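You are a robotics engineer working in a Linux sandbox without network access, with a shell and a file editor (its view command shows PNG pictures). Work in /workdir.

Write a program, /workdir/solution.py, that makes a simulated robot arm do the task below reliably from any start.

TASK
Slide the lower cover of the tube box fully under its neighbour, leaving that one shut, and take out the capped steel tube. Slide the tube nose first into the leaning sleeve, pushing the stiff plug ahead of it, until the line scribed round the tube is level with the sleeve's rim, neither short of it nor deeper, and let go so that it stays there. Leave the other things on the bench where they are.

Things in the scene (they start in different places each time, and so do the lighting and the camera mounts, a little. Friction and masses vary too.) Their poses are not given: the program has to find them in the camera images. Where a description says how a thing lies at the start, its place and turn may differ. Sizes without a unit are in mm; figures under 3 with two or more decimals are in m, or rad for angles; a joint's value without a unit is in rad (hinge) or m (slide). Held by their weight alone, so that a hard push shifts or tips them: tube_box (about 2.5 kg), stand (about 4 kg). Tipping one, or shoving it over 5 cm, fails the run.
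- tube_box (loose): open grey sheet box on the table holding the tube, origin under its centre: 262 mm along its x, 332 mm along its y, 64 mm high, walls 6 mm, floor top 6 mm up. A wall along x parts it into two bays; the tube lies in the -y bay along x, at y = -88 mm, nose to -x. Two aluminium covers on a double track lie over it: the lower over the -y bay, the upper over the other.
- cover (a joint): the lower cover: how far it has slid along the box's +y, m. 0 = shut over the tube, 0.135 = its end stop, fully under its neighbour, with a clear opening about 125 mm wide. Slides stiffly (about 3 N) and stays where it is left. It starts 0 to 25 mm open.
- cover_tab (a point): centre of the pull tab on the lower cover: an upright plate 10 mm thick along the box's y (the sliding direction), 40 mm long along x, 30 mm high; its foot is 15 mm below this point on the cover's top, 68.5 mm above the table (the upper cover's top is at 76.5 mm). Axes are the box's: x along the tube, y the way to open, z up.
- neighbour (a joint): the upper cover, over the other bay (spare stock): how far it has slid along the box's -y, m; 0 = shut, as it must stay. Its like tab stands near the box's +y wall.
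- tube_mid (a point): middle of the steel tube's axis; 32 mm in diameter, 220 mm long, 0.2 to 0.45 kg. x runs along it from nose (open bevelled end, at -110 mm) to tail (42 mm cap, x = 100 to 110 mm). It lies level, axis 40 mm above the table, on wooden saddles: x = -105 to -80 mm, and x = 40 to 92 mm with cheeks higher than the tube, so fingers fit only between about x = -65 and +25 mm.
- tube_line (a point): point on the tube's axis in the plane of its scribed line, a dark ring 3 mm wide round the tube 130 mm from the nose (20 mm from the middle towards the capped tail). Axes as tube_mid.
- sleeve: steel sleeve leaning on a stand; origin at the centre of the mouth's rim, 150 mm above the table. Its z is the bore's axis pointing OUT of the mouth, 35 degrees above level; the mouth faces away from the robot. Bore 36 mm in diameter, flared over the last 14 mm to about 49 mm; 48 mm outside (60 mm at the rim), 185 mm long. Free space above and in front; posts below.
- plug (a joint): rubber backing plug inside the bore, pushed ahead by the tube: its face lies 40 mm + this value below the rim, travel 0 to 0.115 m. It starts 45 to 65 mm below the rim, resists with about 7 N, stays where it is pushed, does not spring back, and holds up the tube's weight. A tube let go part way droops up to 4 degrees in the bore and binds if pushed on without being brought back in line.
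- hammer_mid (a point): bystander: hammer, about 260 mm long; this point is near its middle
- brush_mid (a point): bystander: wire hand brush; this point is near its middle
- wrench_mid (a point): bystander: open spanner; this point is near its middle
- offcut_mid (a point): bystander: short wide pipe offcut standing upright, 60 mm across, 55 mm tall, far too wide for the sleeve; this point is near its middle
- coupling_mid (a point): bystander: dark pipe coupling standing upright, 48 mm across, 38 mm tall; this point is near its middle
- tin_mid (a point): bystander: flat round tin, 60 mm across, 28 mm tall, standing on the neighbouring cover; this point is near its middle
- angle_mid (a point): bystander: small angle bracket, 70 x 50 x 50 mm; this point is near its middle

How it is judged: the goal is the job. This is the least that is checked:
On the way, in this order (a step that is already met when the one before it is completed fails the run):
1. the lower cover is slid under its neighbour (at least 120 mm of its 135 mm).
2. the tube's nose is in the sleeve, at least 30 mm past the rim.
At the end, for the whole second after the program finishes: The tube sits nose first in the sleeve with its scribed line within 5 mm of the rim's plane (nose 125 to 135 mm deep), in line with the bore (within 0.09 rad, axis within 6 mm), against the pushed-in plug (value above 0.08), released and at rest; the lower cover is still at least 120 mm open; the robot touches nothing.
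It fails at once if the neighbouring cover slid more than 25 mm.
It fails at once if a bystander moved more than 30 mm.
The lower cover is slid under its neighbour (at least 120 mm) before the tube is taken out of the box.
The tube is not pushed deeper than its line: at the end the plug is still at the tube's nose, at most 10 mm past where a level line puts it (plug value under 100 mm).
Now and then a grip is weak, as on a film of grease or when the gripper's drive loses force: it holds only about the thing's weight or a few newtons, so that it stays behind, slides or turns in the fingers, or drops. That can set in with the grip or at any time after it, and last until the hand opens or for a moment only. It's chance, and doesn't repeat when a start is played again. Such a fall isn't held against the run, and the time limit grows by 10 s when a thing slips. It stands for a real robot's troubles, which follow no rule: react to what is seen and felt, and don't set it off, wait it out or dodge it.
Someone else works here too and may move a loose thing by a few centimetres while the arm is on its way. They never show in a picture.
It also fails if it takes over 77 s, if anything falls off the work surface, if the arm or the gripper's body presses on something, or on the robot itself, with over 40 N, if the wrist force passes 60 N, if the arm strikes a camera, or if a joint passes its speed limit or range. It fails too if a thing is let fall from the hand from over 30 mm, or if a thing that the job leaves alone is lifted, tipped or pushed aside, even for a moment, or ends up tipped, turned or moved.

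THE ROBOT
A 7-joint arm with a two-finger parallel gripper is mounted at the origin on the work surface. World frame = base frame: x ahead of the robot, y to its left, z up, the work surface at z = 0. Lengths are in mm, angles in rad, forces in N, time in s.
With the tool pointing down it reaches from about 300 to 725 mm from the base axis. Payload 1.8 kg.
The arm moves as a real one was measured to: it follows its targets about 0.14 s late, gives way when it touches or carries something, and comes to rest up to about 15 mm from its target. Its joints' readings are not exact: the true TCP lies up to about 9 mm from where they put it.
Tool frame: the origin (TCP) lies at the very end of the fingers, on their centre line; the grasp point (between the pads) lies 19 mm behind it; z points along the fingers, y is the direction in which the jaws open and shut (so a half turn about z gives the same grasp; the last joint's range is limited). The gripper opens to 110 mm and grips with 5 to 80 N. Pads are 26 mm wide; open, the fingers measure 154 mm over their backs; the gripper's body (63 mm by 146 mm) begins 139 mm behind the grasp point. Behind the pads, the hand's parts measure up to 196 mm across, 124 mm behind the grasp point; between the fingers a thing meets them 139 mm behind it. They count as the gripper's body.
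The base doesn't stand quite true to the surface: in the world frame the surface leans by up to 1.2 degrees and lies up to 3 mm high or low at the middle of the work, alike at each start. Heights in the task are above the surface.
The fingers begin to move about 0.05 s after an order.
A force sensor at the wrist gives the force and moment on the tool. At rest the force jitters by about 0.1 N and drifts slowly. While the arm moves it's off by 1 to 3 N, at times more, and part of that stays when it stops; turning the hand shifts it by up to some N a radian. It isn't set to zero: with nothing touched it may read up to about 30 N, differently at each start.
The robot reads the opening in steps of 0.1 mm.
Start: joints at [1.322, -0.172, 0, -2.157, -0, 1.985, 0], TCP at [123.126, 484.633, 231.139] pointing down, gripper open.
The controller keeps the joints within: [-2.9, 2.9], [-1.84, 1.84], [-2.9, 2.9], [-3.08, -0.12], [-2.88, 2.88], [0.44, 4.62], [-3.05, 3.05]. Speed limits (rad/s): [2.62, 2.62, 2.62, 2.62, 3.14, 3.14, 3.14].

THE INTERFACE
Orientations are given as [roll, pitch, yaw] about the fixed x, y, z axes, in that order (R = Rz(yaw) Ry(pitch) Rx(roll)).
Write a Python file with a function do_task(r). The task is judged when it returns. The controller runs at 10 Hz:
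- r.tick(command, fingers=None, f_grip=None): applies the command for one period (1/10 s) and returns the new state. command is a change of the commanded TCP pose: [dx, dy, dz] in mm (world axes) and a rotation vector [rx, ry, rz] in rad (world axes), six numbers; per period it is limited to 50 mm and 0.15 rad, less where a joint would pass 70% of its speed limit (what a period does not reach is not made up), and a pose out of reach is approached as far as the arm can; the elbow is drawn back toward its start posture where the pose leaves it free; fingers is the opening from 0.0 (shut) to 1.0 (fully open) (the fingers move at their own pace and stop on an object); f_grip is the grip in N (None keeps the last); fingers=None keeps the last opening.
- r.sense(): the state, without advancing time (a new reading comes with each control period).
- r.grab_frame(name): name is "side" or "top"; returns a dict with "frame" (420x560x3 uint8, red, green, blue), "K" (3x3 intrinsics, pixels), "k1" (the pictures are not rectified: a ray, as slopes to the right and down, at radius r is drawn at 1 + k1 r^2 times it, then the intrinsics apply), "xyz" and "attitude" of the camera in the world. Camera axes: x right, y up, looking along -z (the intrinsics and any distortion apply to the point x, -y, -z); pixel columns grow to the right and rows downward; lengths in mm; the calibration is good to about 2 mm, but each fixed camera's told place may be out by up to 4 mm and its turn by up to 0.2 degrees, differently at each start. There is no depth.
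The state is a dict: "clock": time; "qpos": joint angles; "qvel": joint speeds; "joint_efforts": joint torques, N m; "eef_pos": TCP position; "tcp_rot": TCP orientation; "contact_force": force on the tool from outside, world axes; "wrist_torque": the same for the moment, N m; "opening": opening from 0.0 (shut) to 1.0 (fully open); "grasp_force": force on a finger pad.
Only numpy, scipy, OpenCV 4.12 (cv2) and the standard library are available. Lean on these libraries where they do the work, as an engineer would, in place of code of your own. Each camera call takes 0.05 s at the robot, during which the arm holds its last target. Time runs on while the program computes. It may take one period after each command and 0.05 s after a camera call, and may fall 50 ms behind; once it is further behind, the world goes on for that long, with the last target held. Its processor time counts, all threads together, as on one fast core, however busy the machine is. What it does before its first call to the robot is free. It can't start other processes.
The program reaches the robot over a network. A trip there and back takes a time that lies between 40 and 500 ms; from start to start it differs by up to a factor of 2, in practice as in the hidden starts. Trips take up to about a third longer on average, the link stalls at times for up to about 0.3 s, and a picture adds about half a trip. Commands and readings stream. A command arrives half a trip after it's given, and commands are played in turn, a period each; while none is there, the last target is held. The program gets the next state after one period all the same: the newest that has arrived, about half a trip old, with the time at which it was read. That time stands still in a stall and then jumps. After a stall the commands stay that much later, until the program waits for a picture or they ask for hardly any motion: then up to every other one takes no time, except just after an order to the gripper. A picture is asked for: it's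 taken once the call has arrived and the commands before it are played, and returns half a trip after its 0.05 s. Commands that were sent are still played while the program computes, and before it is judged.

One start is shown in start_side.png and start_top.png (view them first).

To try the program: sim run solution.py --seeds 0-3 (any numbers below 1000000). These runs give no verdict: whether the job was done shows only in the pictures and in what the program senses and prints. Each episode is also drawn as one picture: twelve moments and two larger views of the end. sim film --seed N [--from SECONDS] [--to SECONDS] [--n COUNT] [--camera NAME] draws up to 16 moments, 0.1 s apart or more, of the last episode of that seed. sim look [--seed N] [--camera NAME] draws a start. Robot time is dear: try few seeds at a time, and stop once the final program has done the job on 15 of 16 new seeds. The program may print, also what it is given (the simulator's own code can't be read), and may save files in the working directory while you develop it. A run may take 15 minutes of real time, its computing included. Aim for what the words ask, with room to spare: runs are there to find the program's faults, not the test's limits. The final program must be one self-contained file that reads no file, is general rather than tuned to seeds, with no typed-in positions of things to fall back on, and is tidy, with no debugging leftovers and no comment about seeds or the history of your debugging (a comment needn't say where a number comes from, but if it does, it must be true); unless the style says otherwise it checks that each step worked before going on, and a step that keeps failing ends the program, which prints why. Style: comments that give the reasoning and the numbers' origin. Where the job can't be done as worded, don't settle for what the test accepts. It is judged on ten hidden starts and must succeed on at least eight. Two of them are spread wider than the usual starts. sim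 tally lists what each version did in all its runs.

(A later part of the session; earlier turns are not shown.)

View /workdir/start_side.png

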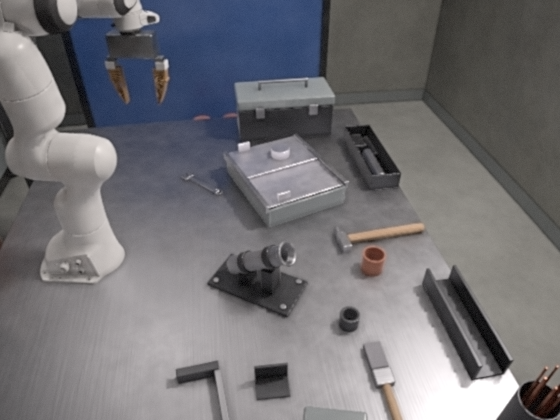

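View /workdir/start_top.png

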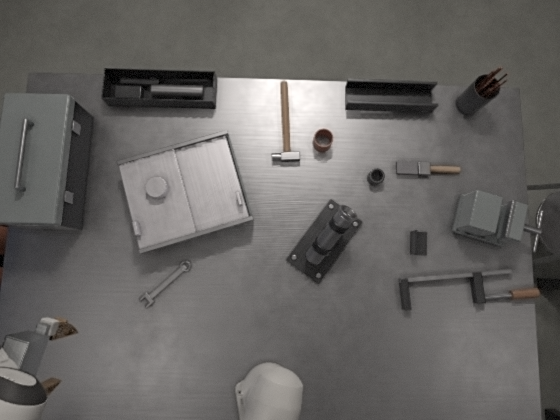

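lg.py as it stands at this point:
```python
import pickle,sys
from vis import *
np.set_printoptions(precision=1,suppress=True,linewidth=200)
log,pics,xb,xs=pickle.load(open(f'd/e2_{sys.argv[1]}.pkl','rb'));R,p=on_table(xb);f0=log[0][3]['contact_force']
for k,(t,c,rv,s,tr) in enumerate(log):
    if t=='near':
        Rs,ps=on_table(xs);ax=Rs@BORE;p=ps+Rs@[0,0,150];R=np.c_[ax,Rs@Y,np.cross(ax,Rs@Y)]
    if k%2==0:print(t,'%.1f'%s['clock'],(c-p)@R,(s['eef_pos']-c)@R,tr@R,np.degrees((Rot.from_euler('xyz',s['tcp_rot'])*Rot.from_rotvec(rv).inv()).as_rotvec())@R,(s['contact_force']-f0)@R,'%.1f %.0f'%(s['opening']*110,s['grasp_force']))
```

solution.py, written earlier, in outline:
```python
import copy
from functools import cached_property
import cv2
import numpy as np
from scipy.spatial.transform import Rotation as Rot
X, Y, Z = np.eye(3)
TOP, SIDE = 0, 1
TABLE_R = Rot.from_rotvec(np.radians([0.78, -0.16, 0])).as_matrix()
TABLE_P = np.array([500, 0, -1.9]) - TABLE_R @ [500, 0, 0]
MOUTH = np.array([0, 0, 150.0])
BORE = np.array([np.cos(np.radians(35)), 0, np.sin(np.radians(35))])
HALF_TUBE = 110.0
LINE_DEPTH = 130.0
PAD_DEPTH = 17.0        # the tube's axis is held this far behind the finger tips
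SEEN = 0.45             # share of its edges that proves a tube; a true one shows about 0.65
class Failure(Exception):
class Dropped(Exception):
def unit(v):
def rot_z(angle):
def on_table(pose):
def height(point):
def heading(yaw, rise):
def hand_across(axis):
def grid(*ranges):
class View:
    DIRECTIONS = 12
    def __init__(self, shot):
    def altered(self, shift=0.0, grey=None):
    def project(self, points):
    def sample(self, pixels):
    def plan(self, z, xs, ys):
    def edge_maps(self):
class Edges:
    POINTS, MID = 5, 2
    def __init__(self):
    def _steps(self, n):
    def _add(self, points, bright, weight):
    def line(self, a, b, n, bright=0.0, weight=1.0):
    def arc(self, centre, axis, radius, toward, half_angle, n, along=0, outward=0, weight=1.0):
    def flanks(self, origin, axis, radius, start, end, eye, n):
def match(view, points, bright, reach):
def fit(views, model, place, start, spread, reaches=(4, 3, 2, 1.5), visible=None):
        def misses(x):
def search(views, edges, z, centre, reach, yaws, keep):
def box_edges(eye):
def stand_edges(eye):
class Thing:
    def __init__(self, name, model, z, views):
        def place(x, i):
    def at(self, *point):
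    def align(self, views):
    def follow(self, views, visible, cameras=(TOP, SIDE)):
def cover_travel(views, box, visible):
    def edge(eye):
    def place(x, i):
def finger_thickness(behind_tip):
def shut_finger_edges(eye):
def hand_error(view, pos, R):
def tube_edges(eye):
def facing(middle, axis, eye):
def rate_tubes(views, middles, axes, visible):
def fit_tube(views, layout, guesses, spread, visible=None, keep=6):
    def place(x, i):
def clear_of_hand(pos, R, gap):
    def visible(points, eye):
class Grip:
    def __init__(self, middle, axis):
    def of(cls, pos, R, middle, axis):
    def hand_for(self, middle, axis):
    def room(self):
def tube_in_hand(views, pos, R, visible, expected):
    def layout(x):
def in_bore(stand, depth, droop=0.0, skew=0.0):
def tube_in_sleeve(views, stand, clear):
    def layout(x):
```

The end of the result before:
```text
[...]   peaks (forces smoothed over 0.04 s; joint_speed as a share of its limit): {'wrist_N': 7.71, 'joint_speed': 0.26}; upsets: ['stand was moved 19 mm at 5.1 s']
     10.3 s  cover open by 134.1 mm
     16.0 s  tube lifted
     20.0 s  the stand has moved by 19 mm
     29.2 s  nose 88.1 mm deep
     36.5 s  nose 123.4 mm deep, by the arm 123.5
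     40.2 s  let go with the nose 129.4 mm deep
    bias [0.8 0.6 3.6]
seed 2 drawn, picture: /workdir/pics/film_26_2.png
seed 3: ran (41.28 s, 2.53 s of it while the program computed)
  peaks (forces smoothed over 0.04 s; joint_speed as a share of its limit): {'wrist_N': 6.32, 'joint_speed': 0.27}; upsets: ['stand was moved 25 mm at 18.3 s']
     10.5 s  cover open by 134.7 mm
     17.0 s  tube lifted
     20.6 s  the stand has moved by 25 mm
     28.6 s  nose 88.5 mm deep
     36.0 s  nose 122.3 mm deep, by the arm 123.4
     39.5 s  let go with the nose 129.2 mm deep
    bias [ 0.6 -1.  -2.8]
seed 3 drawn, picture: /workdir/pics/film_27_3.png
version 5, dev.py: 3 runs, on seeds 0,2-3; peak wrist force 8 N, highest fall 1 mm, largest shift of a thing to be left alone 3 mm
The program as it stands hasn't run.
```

View /workdir/pics/film_25_0.png

```bash
cd /workdir; cat > lg.py <<'E'
import pickle,sys
from solution import *
np.set_printoptions(precision=1,suppress=True,linewidth=200)
log,pics,th=pickle.load(open(f'd/r{sys.argv[1]}.pkl','rb'));f0=log[0][3]['contact_force'];t0,t1,n=map(float,sys.argv[2:5])
for k,(t,c,Rg,s,tr,b) in enumerate(log):
    R,p=on_table(th['box'][0])
    if 'sleeve' in t or 'seat' in t:
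        Rs,ps=on_table(th['stand'][0]);ax=Rs@BORE;p=ps+Rs@[0,0,150];R=np.c_[ax,Rs@Y,np.cross(ax,Rs@Y)]
    if k%n==0 and t0<s['clock']<t1:print(t[-26:],'%.1f'%s['clock'],(c+b-p)@R,(s['eef_pos']-c)@R,tr[:3]@R,np.degrees((Rot.from_euler('xyz',s['tcp_rot'])*Rot.from_matrix(Rg).inv()).as_rotvec())@R,(s['contact_force']-f0)@R,'%.1f %.0f'%(s['opening']*110,s['grasp_force']))
E
python3 lg.py 0 3 45 3
```

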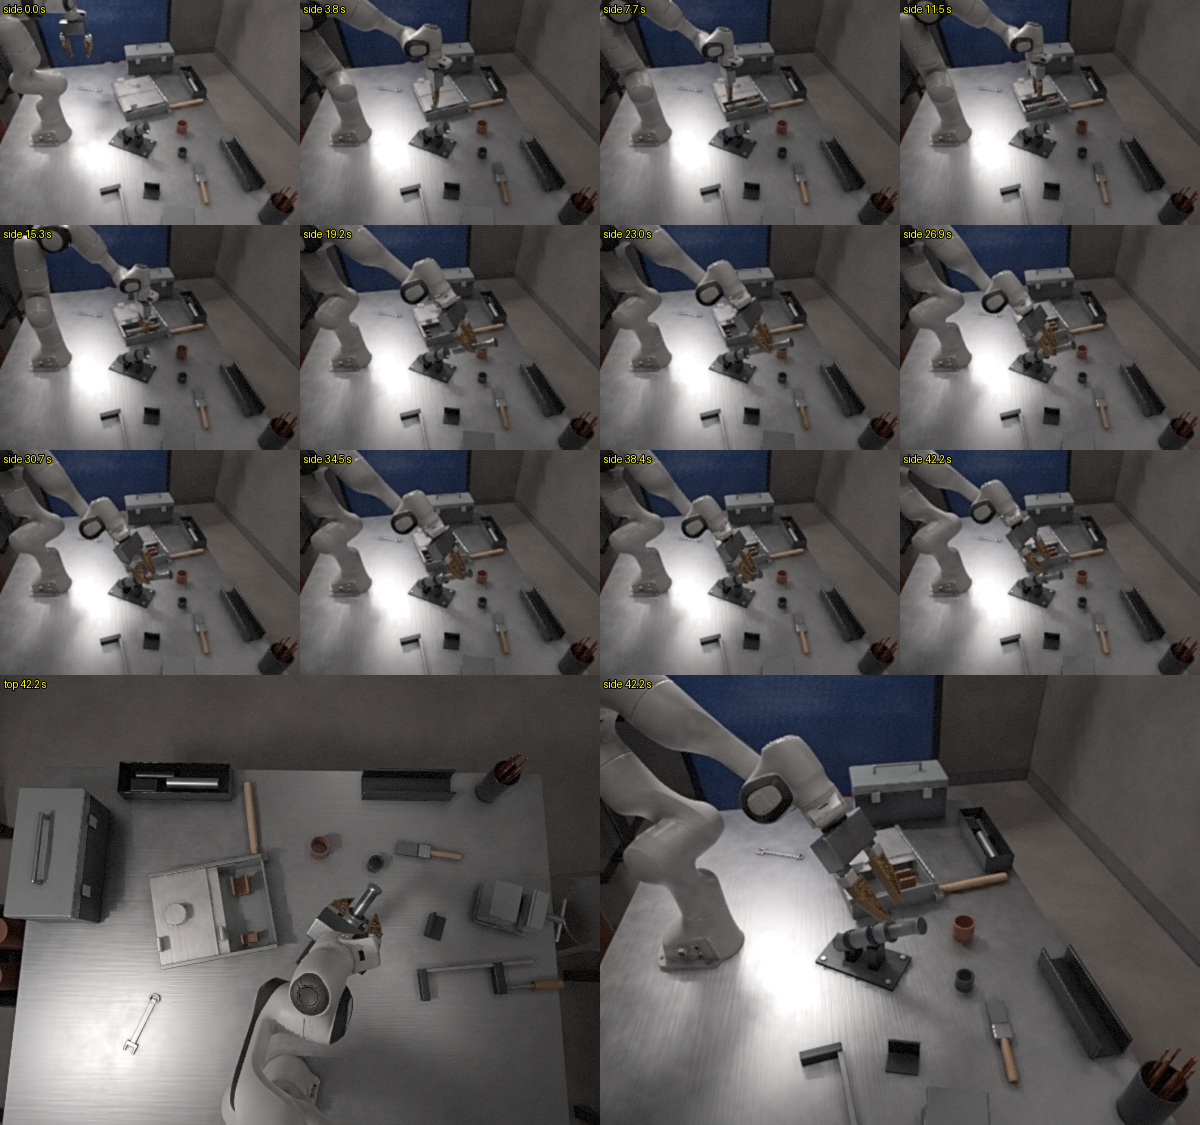

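```text
open_cover/hover 3.2 [ -70.6 -189.6  137.7] [-12.1  12.1  14.9] [ 2.3  0.2 -0.1] [-0.2 -1.1  2.4] [ 0.4 -2.7  0.7] 0.5 0
open_cover/hover 3.5 [ -70.5 -190.   135. ] [-3.3  1.3 -2.3] [6.  0.  1.7] [-0.7  0.3  0.6] [ 1.  -0.5 -1.2] 0.5 0
open_cover/hover/look 3.8 [ -70.5 -190.   135. ] [2.3 1.5 0.3] [ 7.  -0.6  2.8] [-0.6  0.   0.3] [ 1.4 -0.7 -0.1] 0.5 0
open_cover 4.3 [ -72.4 -189.5  131.8] [2.6 0.3 4.7] [ 7.  -0.6  2.8] [-0.6 -0.1  0.2] [ 0.8 -0.8 -0.2] 0.5 0
open_cover 4.7 [ -71.3 -189.8  103.3] [ 3.2  0.5 25.6] [ 5.3 -0.9  2.1] [-0.4 -0.   0.1] [ 1.4 -0.8  0.4] 0.5 0
open_cover 5.0 [ -70.5 -190.    83. ] [ 2.7 -0.7 14.1] [ 2.2 -0.8  1.9] [-0.3  0.3  0.1] [ 1.3 -0.7 -0.5] 0.5 0
open_cover 5.2 [ -70.5 -189.1   83. ] [-0.  -2.2  0.8] [ 1.1 -0.1  1.9] [-0.3  0.7  0. ] [ 0.6 -1.   0.1] 0.5 0
open_cover 5.5 [ -70.5 -176.7   83. ] [  1.8 -10.3   1.1] [0.7 0.4 1.6] [-0.2  0.5  0.1] [ 0.9 -0.9  0.8] 0.5 0
open_cover 5.8 [ -70.5 -153.7   83. ] [  2.1 -15.9  -1.5] [-0.6  0.4  1.3] [0.1 0.4 1.2] [ 1.  -1.5 -0.3] 0.5 0
open_cover 6.2 [ -70.5 -125.    83. ] [  2.  -20.3  -3.7] [-2.   0.4  2.9] [-0.   0.4  1. ] [-0.1 -3.6  1.4] 0.5 2
open_cover 6.5 [-70.5 -95.5  83. ] [  1.9 -27.8  -2.2] [-3.3  0.4  5.2] [-0.4  0.2  0.4] [ 0.8 -3.5 -0.3] 0.5 1
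open_cover 6.8 [-70.5 -70.   83. ] [  1.5 -27.    0.1] [-4.4  0.4  6.1] [-0.4 -0.1  0. ] [ 1.  -4.1  0.3] 0.5 1
open_cover 7.0 [-70.5 -53.6  83. ] [  0.9 -20.6   0.8] [-5.3  0.4  5.8] [-0.2 -0.3 -0. ] [ 1.7 -4.   1. ] 0.5 1
open_cover/see_cover/look 7.3 [-70.5 -50.   83. ] [  0.4 -12.7   0.9] [-5.7  0.4  5.3] [-0.  -0.4 -0. ] [ 2.3 -3.1  1.3] 0.5 1
open_cover/press 7.9 [-70.6 -47.9  84. ] [  0.1 -14.9   0.5] [-5.7  0.4  5.3] [ 0.  -0.4 -0. ] [ 2.2 -3.3  0.7] 0.5 1
open_cover/press 8.2 [-70.5 -39.2  84.4] [ -0.7 -17.3   0.1] [-6.4  4.6  4.8] [ 0.  -0.5 -0.1] [ 1.9 -3.2  1.5] 0.5 2
open_cover/press 8.5 [-70.5 -34.6  84.5] [-2.5 -9.7  0.1] [-5.6  6.1  4.3] [ 0.  -0.5  0. ] [ 1.5 -3.3  1.3] 0.5 1
open_cover/press 8.8 [-70.4 -33.6  84.6] [-2.8 -7.6  0.2] [-3.9  6.7  4.1] [ 0.1 -0.5  0. ] [ 1.9 -3.5  0.1] 0.5 1
open_cover/press 9.1 [-70.4 -33.6  84.6] [-2.8 -6.2  0.5] [-2.1 10.   3.9] [ 0.1 -0.5  0. ] [ 0.8 -3.7  0.2] 0.5 1
open_cover/press 9.4 [-70.4 -33.6  84.6] [-2.8 -3.   2. ] [-0.3 13.2  3.3] [ 0.1 -0.4  0. ] [ 1.  -3.4  0. ] 0.5 1
open_cover/press 9.7 [-70.4 -33.6  84.6] [-2.7 -0.5  2.4] [ 1.6 14.6  1.8] [ 0.  -0.2  0. ] [-0.3 -3.6  1.3] 0.5 1
take_from_box/relax 10.3 [-72.7 -33.   86.7] [ 0.7  0.2 -0.3] [0.3 2.2 0.2] [-0.  0.  0.] [ 0.1 -3.   1.8] 0.5 1
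take_from_box 10.6 [-69.9 -42.1  89.7] [-1.9  8.3 -3.3] [-0.   0.  -0.1] [ 0.   0.  -0.1] [ 0.7 -0.5  0.1] 0.5 0
take_from_box 10.9 [-62.7 -65.5  97.5] [ -5.8  18.6 -10.3] [-0.2  0.4  0.6] [ 0.3  0.  -0.6] [ 0.6 -0.8  0.2] 0.5 0
take_from_box/hover 11.2 [-38.  -76.5  99. ] [-22.9  13.8  -5.2] [-0.7  1.1  3.3] [ 0.5 -0.1 -0.5] [-0.1 -0.3 -1.4] 29.4 0
take_from_box/hover 11.5 [  6. -92. 100.] [-32.1  16.5   8.3] [-2.  -1.1  2.9] [ 0.5 -1.1 -0.1] [ 0.8 -0.4 -0.9] 55.0 0
take_from_box/hover 11.8 [  6. -92. 100.] [-4.8  2.5  0.2] [-2.6 -3.1 -0.9] [ 0.1 -0.3 -0.2] [ 1.6 -1.8 -0.1] 55.0 0
take_from_box/hover 12.1 [  6. -92. 100.] [-5.5  1.9 -4.7] [-1.5 -3.8  0.8] [-0.   0.3 -0.1] [ 0.9 -0.6 -0.2] 55.0 0
take_from_box/hover 12.4 [  6. -92. 100.] [-2.8  1.4 -1.4] [ 1.6 -5.   3.3] [-0.   0.2 -0. ] [ 0.6 -0.3 -0.5] 55.0 0
take_from_box/hover/look 12.7 [  6. -92. 100.] [-0.5 -0.2  1. ] [ 2.2 -5.3  3.6] [-0.  0. -0.] [ 0.8 -0.8 -0.2] 55.0 0
take_from_box/pick 13.2 [  6.  -92.   95.7] [-0.5 -0.   5.3] [ 2.3 -5.3  3.4] [-0.  0. -0.] [ 0.9 -0.7 -0.1] 55.0 0
take_from_box/pick 13.5 [  6.  -92.   77.6] [-2.  -0.3 17.6] [ 2.9 -5.3  3.1] [-0.1  0.5 -0. ] [ 0.4 -0.3  0.1] 55.0 0
take_from_box/pick 13.8 [  6.  -92.   53.3] [ 2.2 -0.9 20.5] [ 3.3 -4.9  3.1] [-0.3  0.5  0. ] [-0.  -1.1  0.6] 55.0 0
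take_from_box/pick 14.1 [  6.  -92.   32.1] [ 2.2 -1.5 15.8] [ 1.7 -4.2  3.1] [-0.4  0.4  0.1] [ 1.  -0.5  0.6] 55.0 0
take_from_box/pick 14.4 [  6. -92.  23.] [ 0.4 -1.7  7.2] [ 0.6 -3.2  3.1] [-0.5  0.3  0.1] [ 1.2 -1.1 -0.3] 55.0 0
take_from_box/pick 14.7 [  6. -92.  23.] [ 0.2 -1.5  3.3] [ 0.5 -2.1  3.1] [-0.5  0.2  0.2] [ 0.9 -0.8 -0.1] 55.0 0
take_from_box/pick 15.0 [  6. -92.  23.] [ 0.9 -1.3  3.4] [ 0.2 -1.2  1.8] [-0.4  0.1  0.2] [ 0.6 -0.7 -0. ] 55.0 0
take_from_box/pick 15.3 [  6. -92.  23.] [ 0.2 -1.2  2.1] [-0.3 -0.4 -0.2] [-0.4 -0.   0.2] [ 0.6 -0.7 -0.2] 55.0 0
take_from_box/pick/close 15.6 [  6. -88.  23.] [-0.3 -0.1  1.4] [-0.2 -0.1 -1.4] [-0.  -0.1  0.3] [ 0.8 -0.6  0.8] 28.3 70
take_from_box/pick 15.9 [  6.1 -87.9  32.6] [-0.4 -0.3 -8.2] [-0.1 -0.3 -2. ] [-0.  -0.1  0.3] [ 0.8 -0.5  0.6] 28.3 70
take_from_box/pick 16.2 [  6.3 -87.4  70.5] [ -2.1  -0.8 -42.9] [ 0.2 -0.2 -2. ] [-0.   0.3  0.3] [ 0.6 -1.6 -5.6] 28.3 70
take_from_box/pick 16.5 [  6.5 -86.8 112.9] [  0.4  -0.3 -45.4] [ 1.3 -0.1 -2. ] [0.2 0.4 0.2] [ 1.4  0.  -2.4] 28.3 70
take_from_box/pick 16.8 [  6.6 -86.6 133. ] [  0.9   1.  -29.4] [ 0.3 -0.6 -2. ] [ 0.4 -0.1  0.3] [ 1.1 -0.4 -2.7] 28.3 70
start_in_sleeve/line_up 17.1 [-113.6  270.8   73.7] [-29.9  15.8 -11.3] [-0.3 -1.2 -2.2] [1.  1.5 2.7] [-1.3  0.8 -2.3] 28.3 70
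start_in_sleeve/line_up 17.4 [-56.5 230.8  71.4] [-57.3  39.9 -12. ] [-0.2 -0.8  2.1] [1.3 4.2 6.5] [-3.   1.  -4.8] 28.3 70
start_in_sleeve/line_up 17.7 [ 20.6 175.1  66.3] [-68.3  52.1  -6.1] [-1.7 -1.1  8. ] [2.  6.1 8.8] [-2.6 -1.2 -2.7] 28.3 70
start_in_sleeve/line_up 18.0 [102.5 112.   56.3] [-69.4  52.2   5.4] [-3.  -1.  13.1] [2.8 6.3 8.6] [-3.1 -0.1 -3.1] 28.3 70
start_in_sleeve/line_up 18.3 [172.   49.7  37.6] [-64.4  51.3  18.6] [-2.7  0.8 14. ] [3.5 5.9 7.5] [ 1.   0.  -3.1] 28.3 70
start_in_sleeve/line_up 18.6 [193.2   2.9  -0.7] [-25.5  36.1  44. ] [-0.5  3.7 12.6] [3.2 4.  4.8] [-1.7  0.3 -1.6] 28.3 70
start_in_sleeve/line_up 18.9 [175.1  -1.4 -19.9] [ 5.6  2.4 22.4] [2.3 5.  9.9] [0.9 1.6 1.9] [ 0.5 -1.5 -4. ] 28.3 70
start_in_sleeve/line_up 19.2 [175.1  -1.4 -19.9] [-14.7   7.5  -1.3] [7.7 4.  7.9] [0.3 1.7 0.6] [-1.4 -0.4 -3.5] 28.3 70
start_in_sleeve/line_up 19.5 [175.1  -1.4 -19.9] [-9.4  5.5 -0.4] [13.6  2.3  8.6] [0.3 0.9 0.2] [-0.3 -0.8 -3.2] 28.3 70
start_in_sleeve/line_up 19.8 [175.1  -1.4 -19.9] [-4.8  3.4  0.8] [18.3  0.1  9. ] [0.2 0.4 0. ] [-0.7 -0.6 -3.5] 28.3 70
art_in_sleeve/line_up/look 20.1 [175.1  -1.4 -19.9] [-0.5  1.1  2.1] [19.4 -0.7  8.9] [ 0.   0.  -0.2] [-0.1 -0.7 -3.5] 28.3 70
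start_in_sleeve/line_up 21.0 [173.9  -1.3 -19.7] [1.5 0.3 2.1] [19.4 -0.7  8.9] [-0.1 -0.  -0.1] [-0.5 -0.8 -3.1] 28.3 70
start_in_sleeve/line_up 21.3 [160.9  -0.1 -18.1] [14.3 -0.1  0.5] [19.2 -1.   7.4] [-0.1 -0.  -0. ] [-0.2 -0.4 -2.8] 28.3 70
start_in_sleeve/line_up 21.6 [147.9   1.1 -16.5] [16.1  1.1 -5.8] [19.  -2.2  6.8] [-0.   0.1  0. ] [-1.4 -0.5 -3. ] 28.3 70
start_in_sleeve/line_up 21.9 [146.7   1.2 -16.3] [ 7.6  0.9 -8.8] [19.2 -3.9 10.6] [0.1 0.4 0. ] [-0.6 -0.7 -3.1] 28.3 70
start_in_sleeve/line_up 22.1 [146.7   1.2 -16.3] [10.  -0.4 -3.9] [17.  -4.2 14.6] [ 0.  -0.1 -0.1] [-0.9 -0.6 -3.5] 28.3 70
start_in_sleeve/line_up 22.5 [146.7   1.2 -16.3] [ 7.7 -0.3 -0.2] [13.3 -3.8 15.4] [ 0.  -0.2  0. ] [-0.4 -1.  -3. ] 28.3 70
start_in_sleeve/line_up 22.8 [146.7   1.2 -16.3] [ 4.3 -0.2 -0. ] [ 8.9 -3.6 15.4] [-0.  -0.1  0.2] [-0.4 -0.9 -3.3] 28.3 70
art_in_sleeve/line_up/look 23.1 [146.7   1.2 -16.3] [-0.7 -0.6  0.1] [ 7.4 -3.5 15.5] [-0.1  0.1  0.3] [-0.3 -1.1 -2.8] 28.3 70
art_in_sleeve/line_up/look 23.4 [146.7   1.2 -16.3] [-3.  -0.8  0.4] [ 7.4 -3.5 15.5] [-0.2  0.2  0.4] [-0.6 -0.6 -3.3] 28.3 70
start_in_sleeve/press 24.5 [135.3   1.3 -16.4] [ 8.3 -0.8  0.6] [ 8.2 -3.  15.2] [-0.2  0.2  0.4] [-0.2 -1.2 -3. ] 28.3 70
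start_in_sleeve/press 24.8 [123.9   1.3 -16.5] [10.   1.  -0.4] [ 8.2 -2.9 15.1] [ 0.2  0.2 -0. ] [-1.2 -1.2 -3.3] 28.3 70
start_in_sleeve/press 25.1 [112.5   1.4 -16.5] [ 9.2  1.8 -0.4] [ 8.2 -3.8 15.4] [ 0.3  0.3 -0.3] [-0.3 -0.4 -3.5] 28.3 70
start_in_sleeve/press 25.4 [101.1   1.4 -16.5] [9.4 0.9 0.2] [ 8.2 -4.9 15.6] [ 0.3  0.2 -0.3] [-0.9 -1.5 -2.6] 28.3 70
start_in_sleeve/press 25.7 [ 89.7   1.5 -16.5] [ 8.8 -0.1  0.6] [ 8.2 -5.2 15.3] [ 0.2  0.1 -0.2] [-1.1 -0.5 -3. ] 28.3 70
start_in_sleeve/press 26.0 [ 78.3   1.5 -16.5] [ 8.6 -0.3  0.5] [ 8.2 -5.1 14.9] [ 0.1  0.1 -0.1] [-0.  -0.9 -3.1] 28.3 70
start_in_sleeve/press 26.3 [ 66.9   1.6 -16.5] [ 8.2 -0.   0.4] [ 8.2 -4.9 14.6] [ 0.1  0.1 -0. ] [-0.5 -0.8 -3.5] 28.3 70
start_in_sleeve/press 26.6 [ 55.5   1.6 -16.5] [8.  0.3 0.3] [ 8.2 -5.  14.4] [ 0.1  0.1 -0. ] [-0.5 -0.3 -3.8] 28.3 70
start_in_sleeve/press 26.9 [ 44.7   1.7 -16.5] [17.5  0.2  1.9] [ 8.2 -5.3 13.8] [ 0.3 -0.8 -0.1] [ 3.7 -1.5 -6.5] 28.3 70
start_in_sleeve/press 27.2 [ 39.1   1.7 -16.9] [21.9  0.4  3.7] [ 7.6 -5.4 12.9] [ 0.5 -1.5 -0.1] [ 6.3 -1.6 -6.2] 28.3 70
start_in_sleeve/press 27.5 [ 37.4   1.6 -17.2] [21.1  0.8  5.6] [ 1.6 -5.4 12.3] [ 0.4 -1.7  0. ] [ 6.9 -1.1 -5.2] 28.3 70
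start_in_sleeve/press 27.8 [ 37.4   1.6 -17.2] [15.6  1.   5.4] [-5.  -4.7 12. ] [ 0.3 -1.4  0.1] [ 6.8 -0.5 -4.7] 28.3 70
start_in_sleeve/press 28.1 [ 37.4   1.6 -17.2] [9.5 0.9 4.8] [-11.1  -4.9  11.4] [ 0.2 -1.   0.2] [ 7.1 -0.2 -4.6] 28.3 70
start_in_sleeve/press 28.4 [ 37.4   1.6 -17.2] [4.2 0.7 4.3] [-15.4  -5.5   9.5] [ 0.1 -0.7  0.2] [ 6.3  0.6 -3.8] 28.3 70
start_in_sleeve/press 28.4 [ 37.4   1.6 -17.2] [3.2 0.7 4.1] [-17.   -5.8   7.7] [ 0.1 -0.7  0.2] [ 6.1  0.1 -3.3] 28.3 70
t_in_sleeve/see_depth/look 29.0 [ 37.4   1.6 -17.2] [-3.   0.9  2.8] [-16.7  -5.9   7. ] [ 0.1 -0.2  0.2] [ 6.   0.1 -3.5] 28.3 70
start_in_sleeve/relax 29.9 [ 34.1   2.5 -14.4] [0.1 0.  0. ] [0. 0. 0.] [ 0. -0. -0.] [ 4.9 -0.5 -3.5] 28.3 70
start_in_sleeve 30.1 [ 34.1   2.5 -14.4] [0.  0.2 0. ] [0. 0. 0.] [ 0. -0. -0.] [ 1.5 -0.9 -0.2] 60.3 0
seat/push_to_line 30.5 [ 45.9   0.  -19.5] [-11.8   0.5   1.7] [ 0.  -0.1 -0. ] [ 0.  -0.8 -0. ] [ 1.3 -0.7 -0.4] 62.0 0
seat/push_to_line 30.8 [ 70.7   0.  -23. ] [-31.8  -4.    6. ] [ 0.1  0.1 -0. ] [-0.5 -2.1 -0.2] [-0.2 -0.3  0.2] 62.0 0
seat/push_to_line 31.1 [ 92.8   0.  -26.2] [-28.4  -5.7  10.9] [-0.4  3.6 -2.4] [-0.8 -2.5 -0.2] [ 1.2 -1.3  0.1] 62.0 0
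seat/push_to_line 31.4 [ 98.4  -0.  -26.9] [-11.6  -1.7   5.5] [-1.4  6.7 -6.4] [-0.3 -1.2 -0.1] [ 1.3 -1.  -0.6] 62.0 0
seat/push_to_line 31.7 [ 98.4  -0.  -26.9] [-5.1  2.9 -3. ] [-1.9  6.7 -7.2] [ 0.1 -0.4  0. ] [ 1.7 -0.3 -0.4] 62.0 0
seat/push_to_line 31.8 [ 98.4  -0.  -26.9] [-6.5  3.7 -5.1] [ 1.3  4.4 -4.9] [ 0.1 -0.1  0. ] [ 1.8 -0.2 -0.4] 62.0 0
seat/push_to_line 32.3 [ 98.4  -0.  -26.9] [-3.8  1.8 -4.5] [ 3.4  3.1 -3.2] [0.2 0.  0. ] [ 1.2 -0.9 -0.6] 62.0 0
seat/push_to_line 32.6 [ 98.4  -0.  -26.9] [-1.4  0.7 -3.8] [ 5.4  2.2 -0.3] [0.2 0.1 0. ] [ 1.5 -0.7 -0.2] 62.0 0
ine/measure/see_depth/look 32.9 [ 98.4  -0.  -26.9] [ 0.9  0.2 -2.9] [5.8 1.9 1.2] [0.1 0.1 0. ] [ 1.4 -0.8 -0.5] 62.0 0
seat/push_to_line/close 33.7 [ 98.4  -0.  -26.9] [ 1.6  0.3 -2.5] [5.1 1.8 2.3] [ 0.1  0.2 -0. ] [ 1.  -0.7 -0. ] 28.3 70
seat/push_to_line 34.0 [ 99.6  -0.  -24.1] [ 0.4  0.3 -5.3] [4.4 1.6 3.4] [ 0.1  1.6 -0. ] [ 1.5 -0.9 -0.2] 28.3 70
seat/push_to_line 34.3 [101.8  -0.  -18.8] [-1.3  2.8 -9.3] [3.3 1.2 5. ] [0.4 3.1 0.7] [ 0.6 -2.1 -1.2] 28.3 70
seat/push_to_line/press 34.6 [ 93.4  -0.  -18.6] [ 7.2  3.4 -4.5] [ 2.6 -0.9  6.6] [0.6 1.6 0.8] [ 2.9 -2.1 -2.1] 28.3 70
seat/push_to_line/press 34.9 [ 85.   -0.  -18.6] [15.6  2.2 -1.1] [ 2.8 -2.8  7.8] [0.6 0.7 0.5] [ 4.8 -1.2 -2. ] 28.3 70
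seat/push_to_line/press 35.2 [ 76.6  -0.  -18.6] [21.6  1.1  1.7] [-0.  -4.   7.7] [ 0.5 -0.2  0.1] [ 6.8 -1.8 -2.2] 28.3 70
seat/push_to_line/press 35.5 [ 68.2  -0.  -18.6] [18.4  0.7  1.5] [-4.7 -4.6  6.5] [ 0.3 -0.3  0. ] [ 6.9 -2.5 -2.2] 28.3 70
seat/push_to_line/press 35.8 [ 61.1  -0.  -18.6] [12.9  0.5  0.8] [-6.5 -5.   5.7] [ 0.2 -0.1 -0. ] [ 6.2 -1.  -2.2] 28.3 70
seat/push_to_line/press 36.1 [ 57.9  -0.  -18.6] [8.5 0.3 0.5] [-6.5 -5.3  5.2] [ 0.1  0.1 -0.1] [ 6.2 -1.4 -1.7] 28.3 70
seat/push_to_line/press 36.4 [ 57.9  -0.  -18.6] [5.8 0.2 0.2] [-7.9 -5.5  5. ] [ 0.   0.1 -0.1] [ 5.9 -1.4 -2.2] 28.3 70
seat/push_to_line/press 36.7 [ 57.9  -0.  -18.6] [4.  0.3 0. ] [-10.9  -5.6   4.9] [ 0.   0.  -0.1] [ 5.8 -1.  -2.2] 28.3 70
seat/push_to_line/press 37.0 [ 57.9  -0.  -18.6] [1.2 0.3 0.1] [-12.9  -5.8   4.9] [ 0.  0. -0.] [ 6.4 -1.  -2. ] 28.3 70
seat/push_to_line/press 37.8 [ 56.4  -0.  -18.6] [0.8 0.2 0.2] [-13.3  -5.9   4.8] [-0.  0. -0.] [ 6.2 -1.3 -2. ] 28.3 70
seat/push_to_line/press 38.1 [ 52.2  -0.  -18.6] [2.7 0.3 0. ] [-13.1  -6.1   4.8] [ 0. -0.  0.] [ 6.3 -1.  -1.4] 28.3 70
seat/push_to_line/press 38.4 [ 51.2  -0.  -18.6] [0.2 0.3 0.2] [-13.1  -6.3   4.7] [ 0. -0.  0.] [ 6.5 -1.1 -2. ] 28.3 70
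seat/relax 38.7 [ 51.4   0.3 -18.4] [-0.4  0.1  0.1] [0. 0. 0.] [ 0. -0.  0.] [ 4.6 -1.1 -2.1] 28.3 70
seat 39.0 [ 51.4   0.3 -18.4] [-0.4  0.   0.1] [0. 0. 0.] [ 0. -0.  0.] [ 1.5 -0.5 -0.3] 61.0 0
seat 39.3 [51.2  0.3  5.3] [ -1.1   0.3 -23.4] [ 0.2 -0.  -0. ] [ 0.1  0.2 -0.1] [ 0.8 -0.6 -1.1] 62.0 0
seat 39.6 [50.9  0.3 44.9] [  2.9   1.3 -39.8] [ 1.  -0.4 -0. ] [-0.2  0.9 -0.1] [ 0.9 -1.  -0.6] 62.0 0
eat/measure/see_depth/look 39.9 [50.9  0.3 56.6] [  7.4   0.8 -11.1] [-2.5 -1.3 -0. ] [-0.5 -0.2  0. ] [ 2.1 -0.6 -0.2] 62.0 0
eat/measure/see_depth/look 40.2 [50.9  0.3 56.6] [-0.  -2.7 -5.4] [-2.5 -1.3 -0. ] [-0.6 -0.4 -0. ] [ 1.4 -0.3 -0. ] 62.0 0
```

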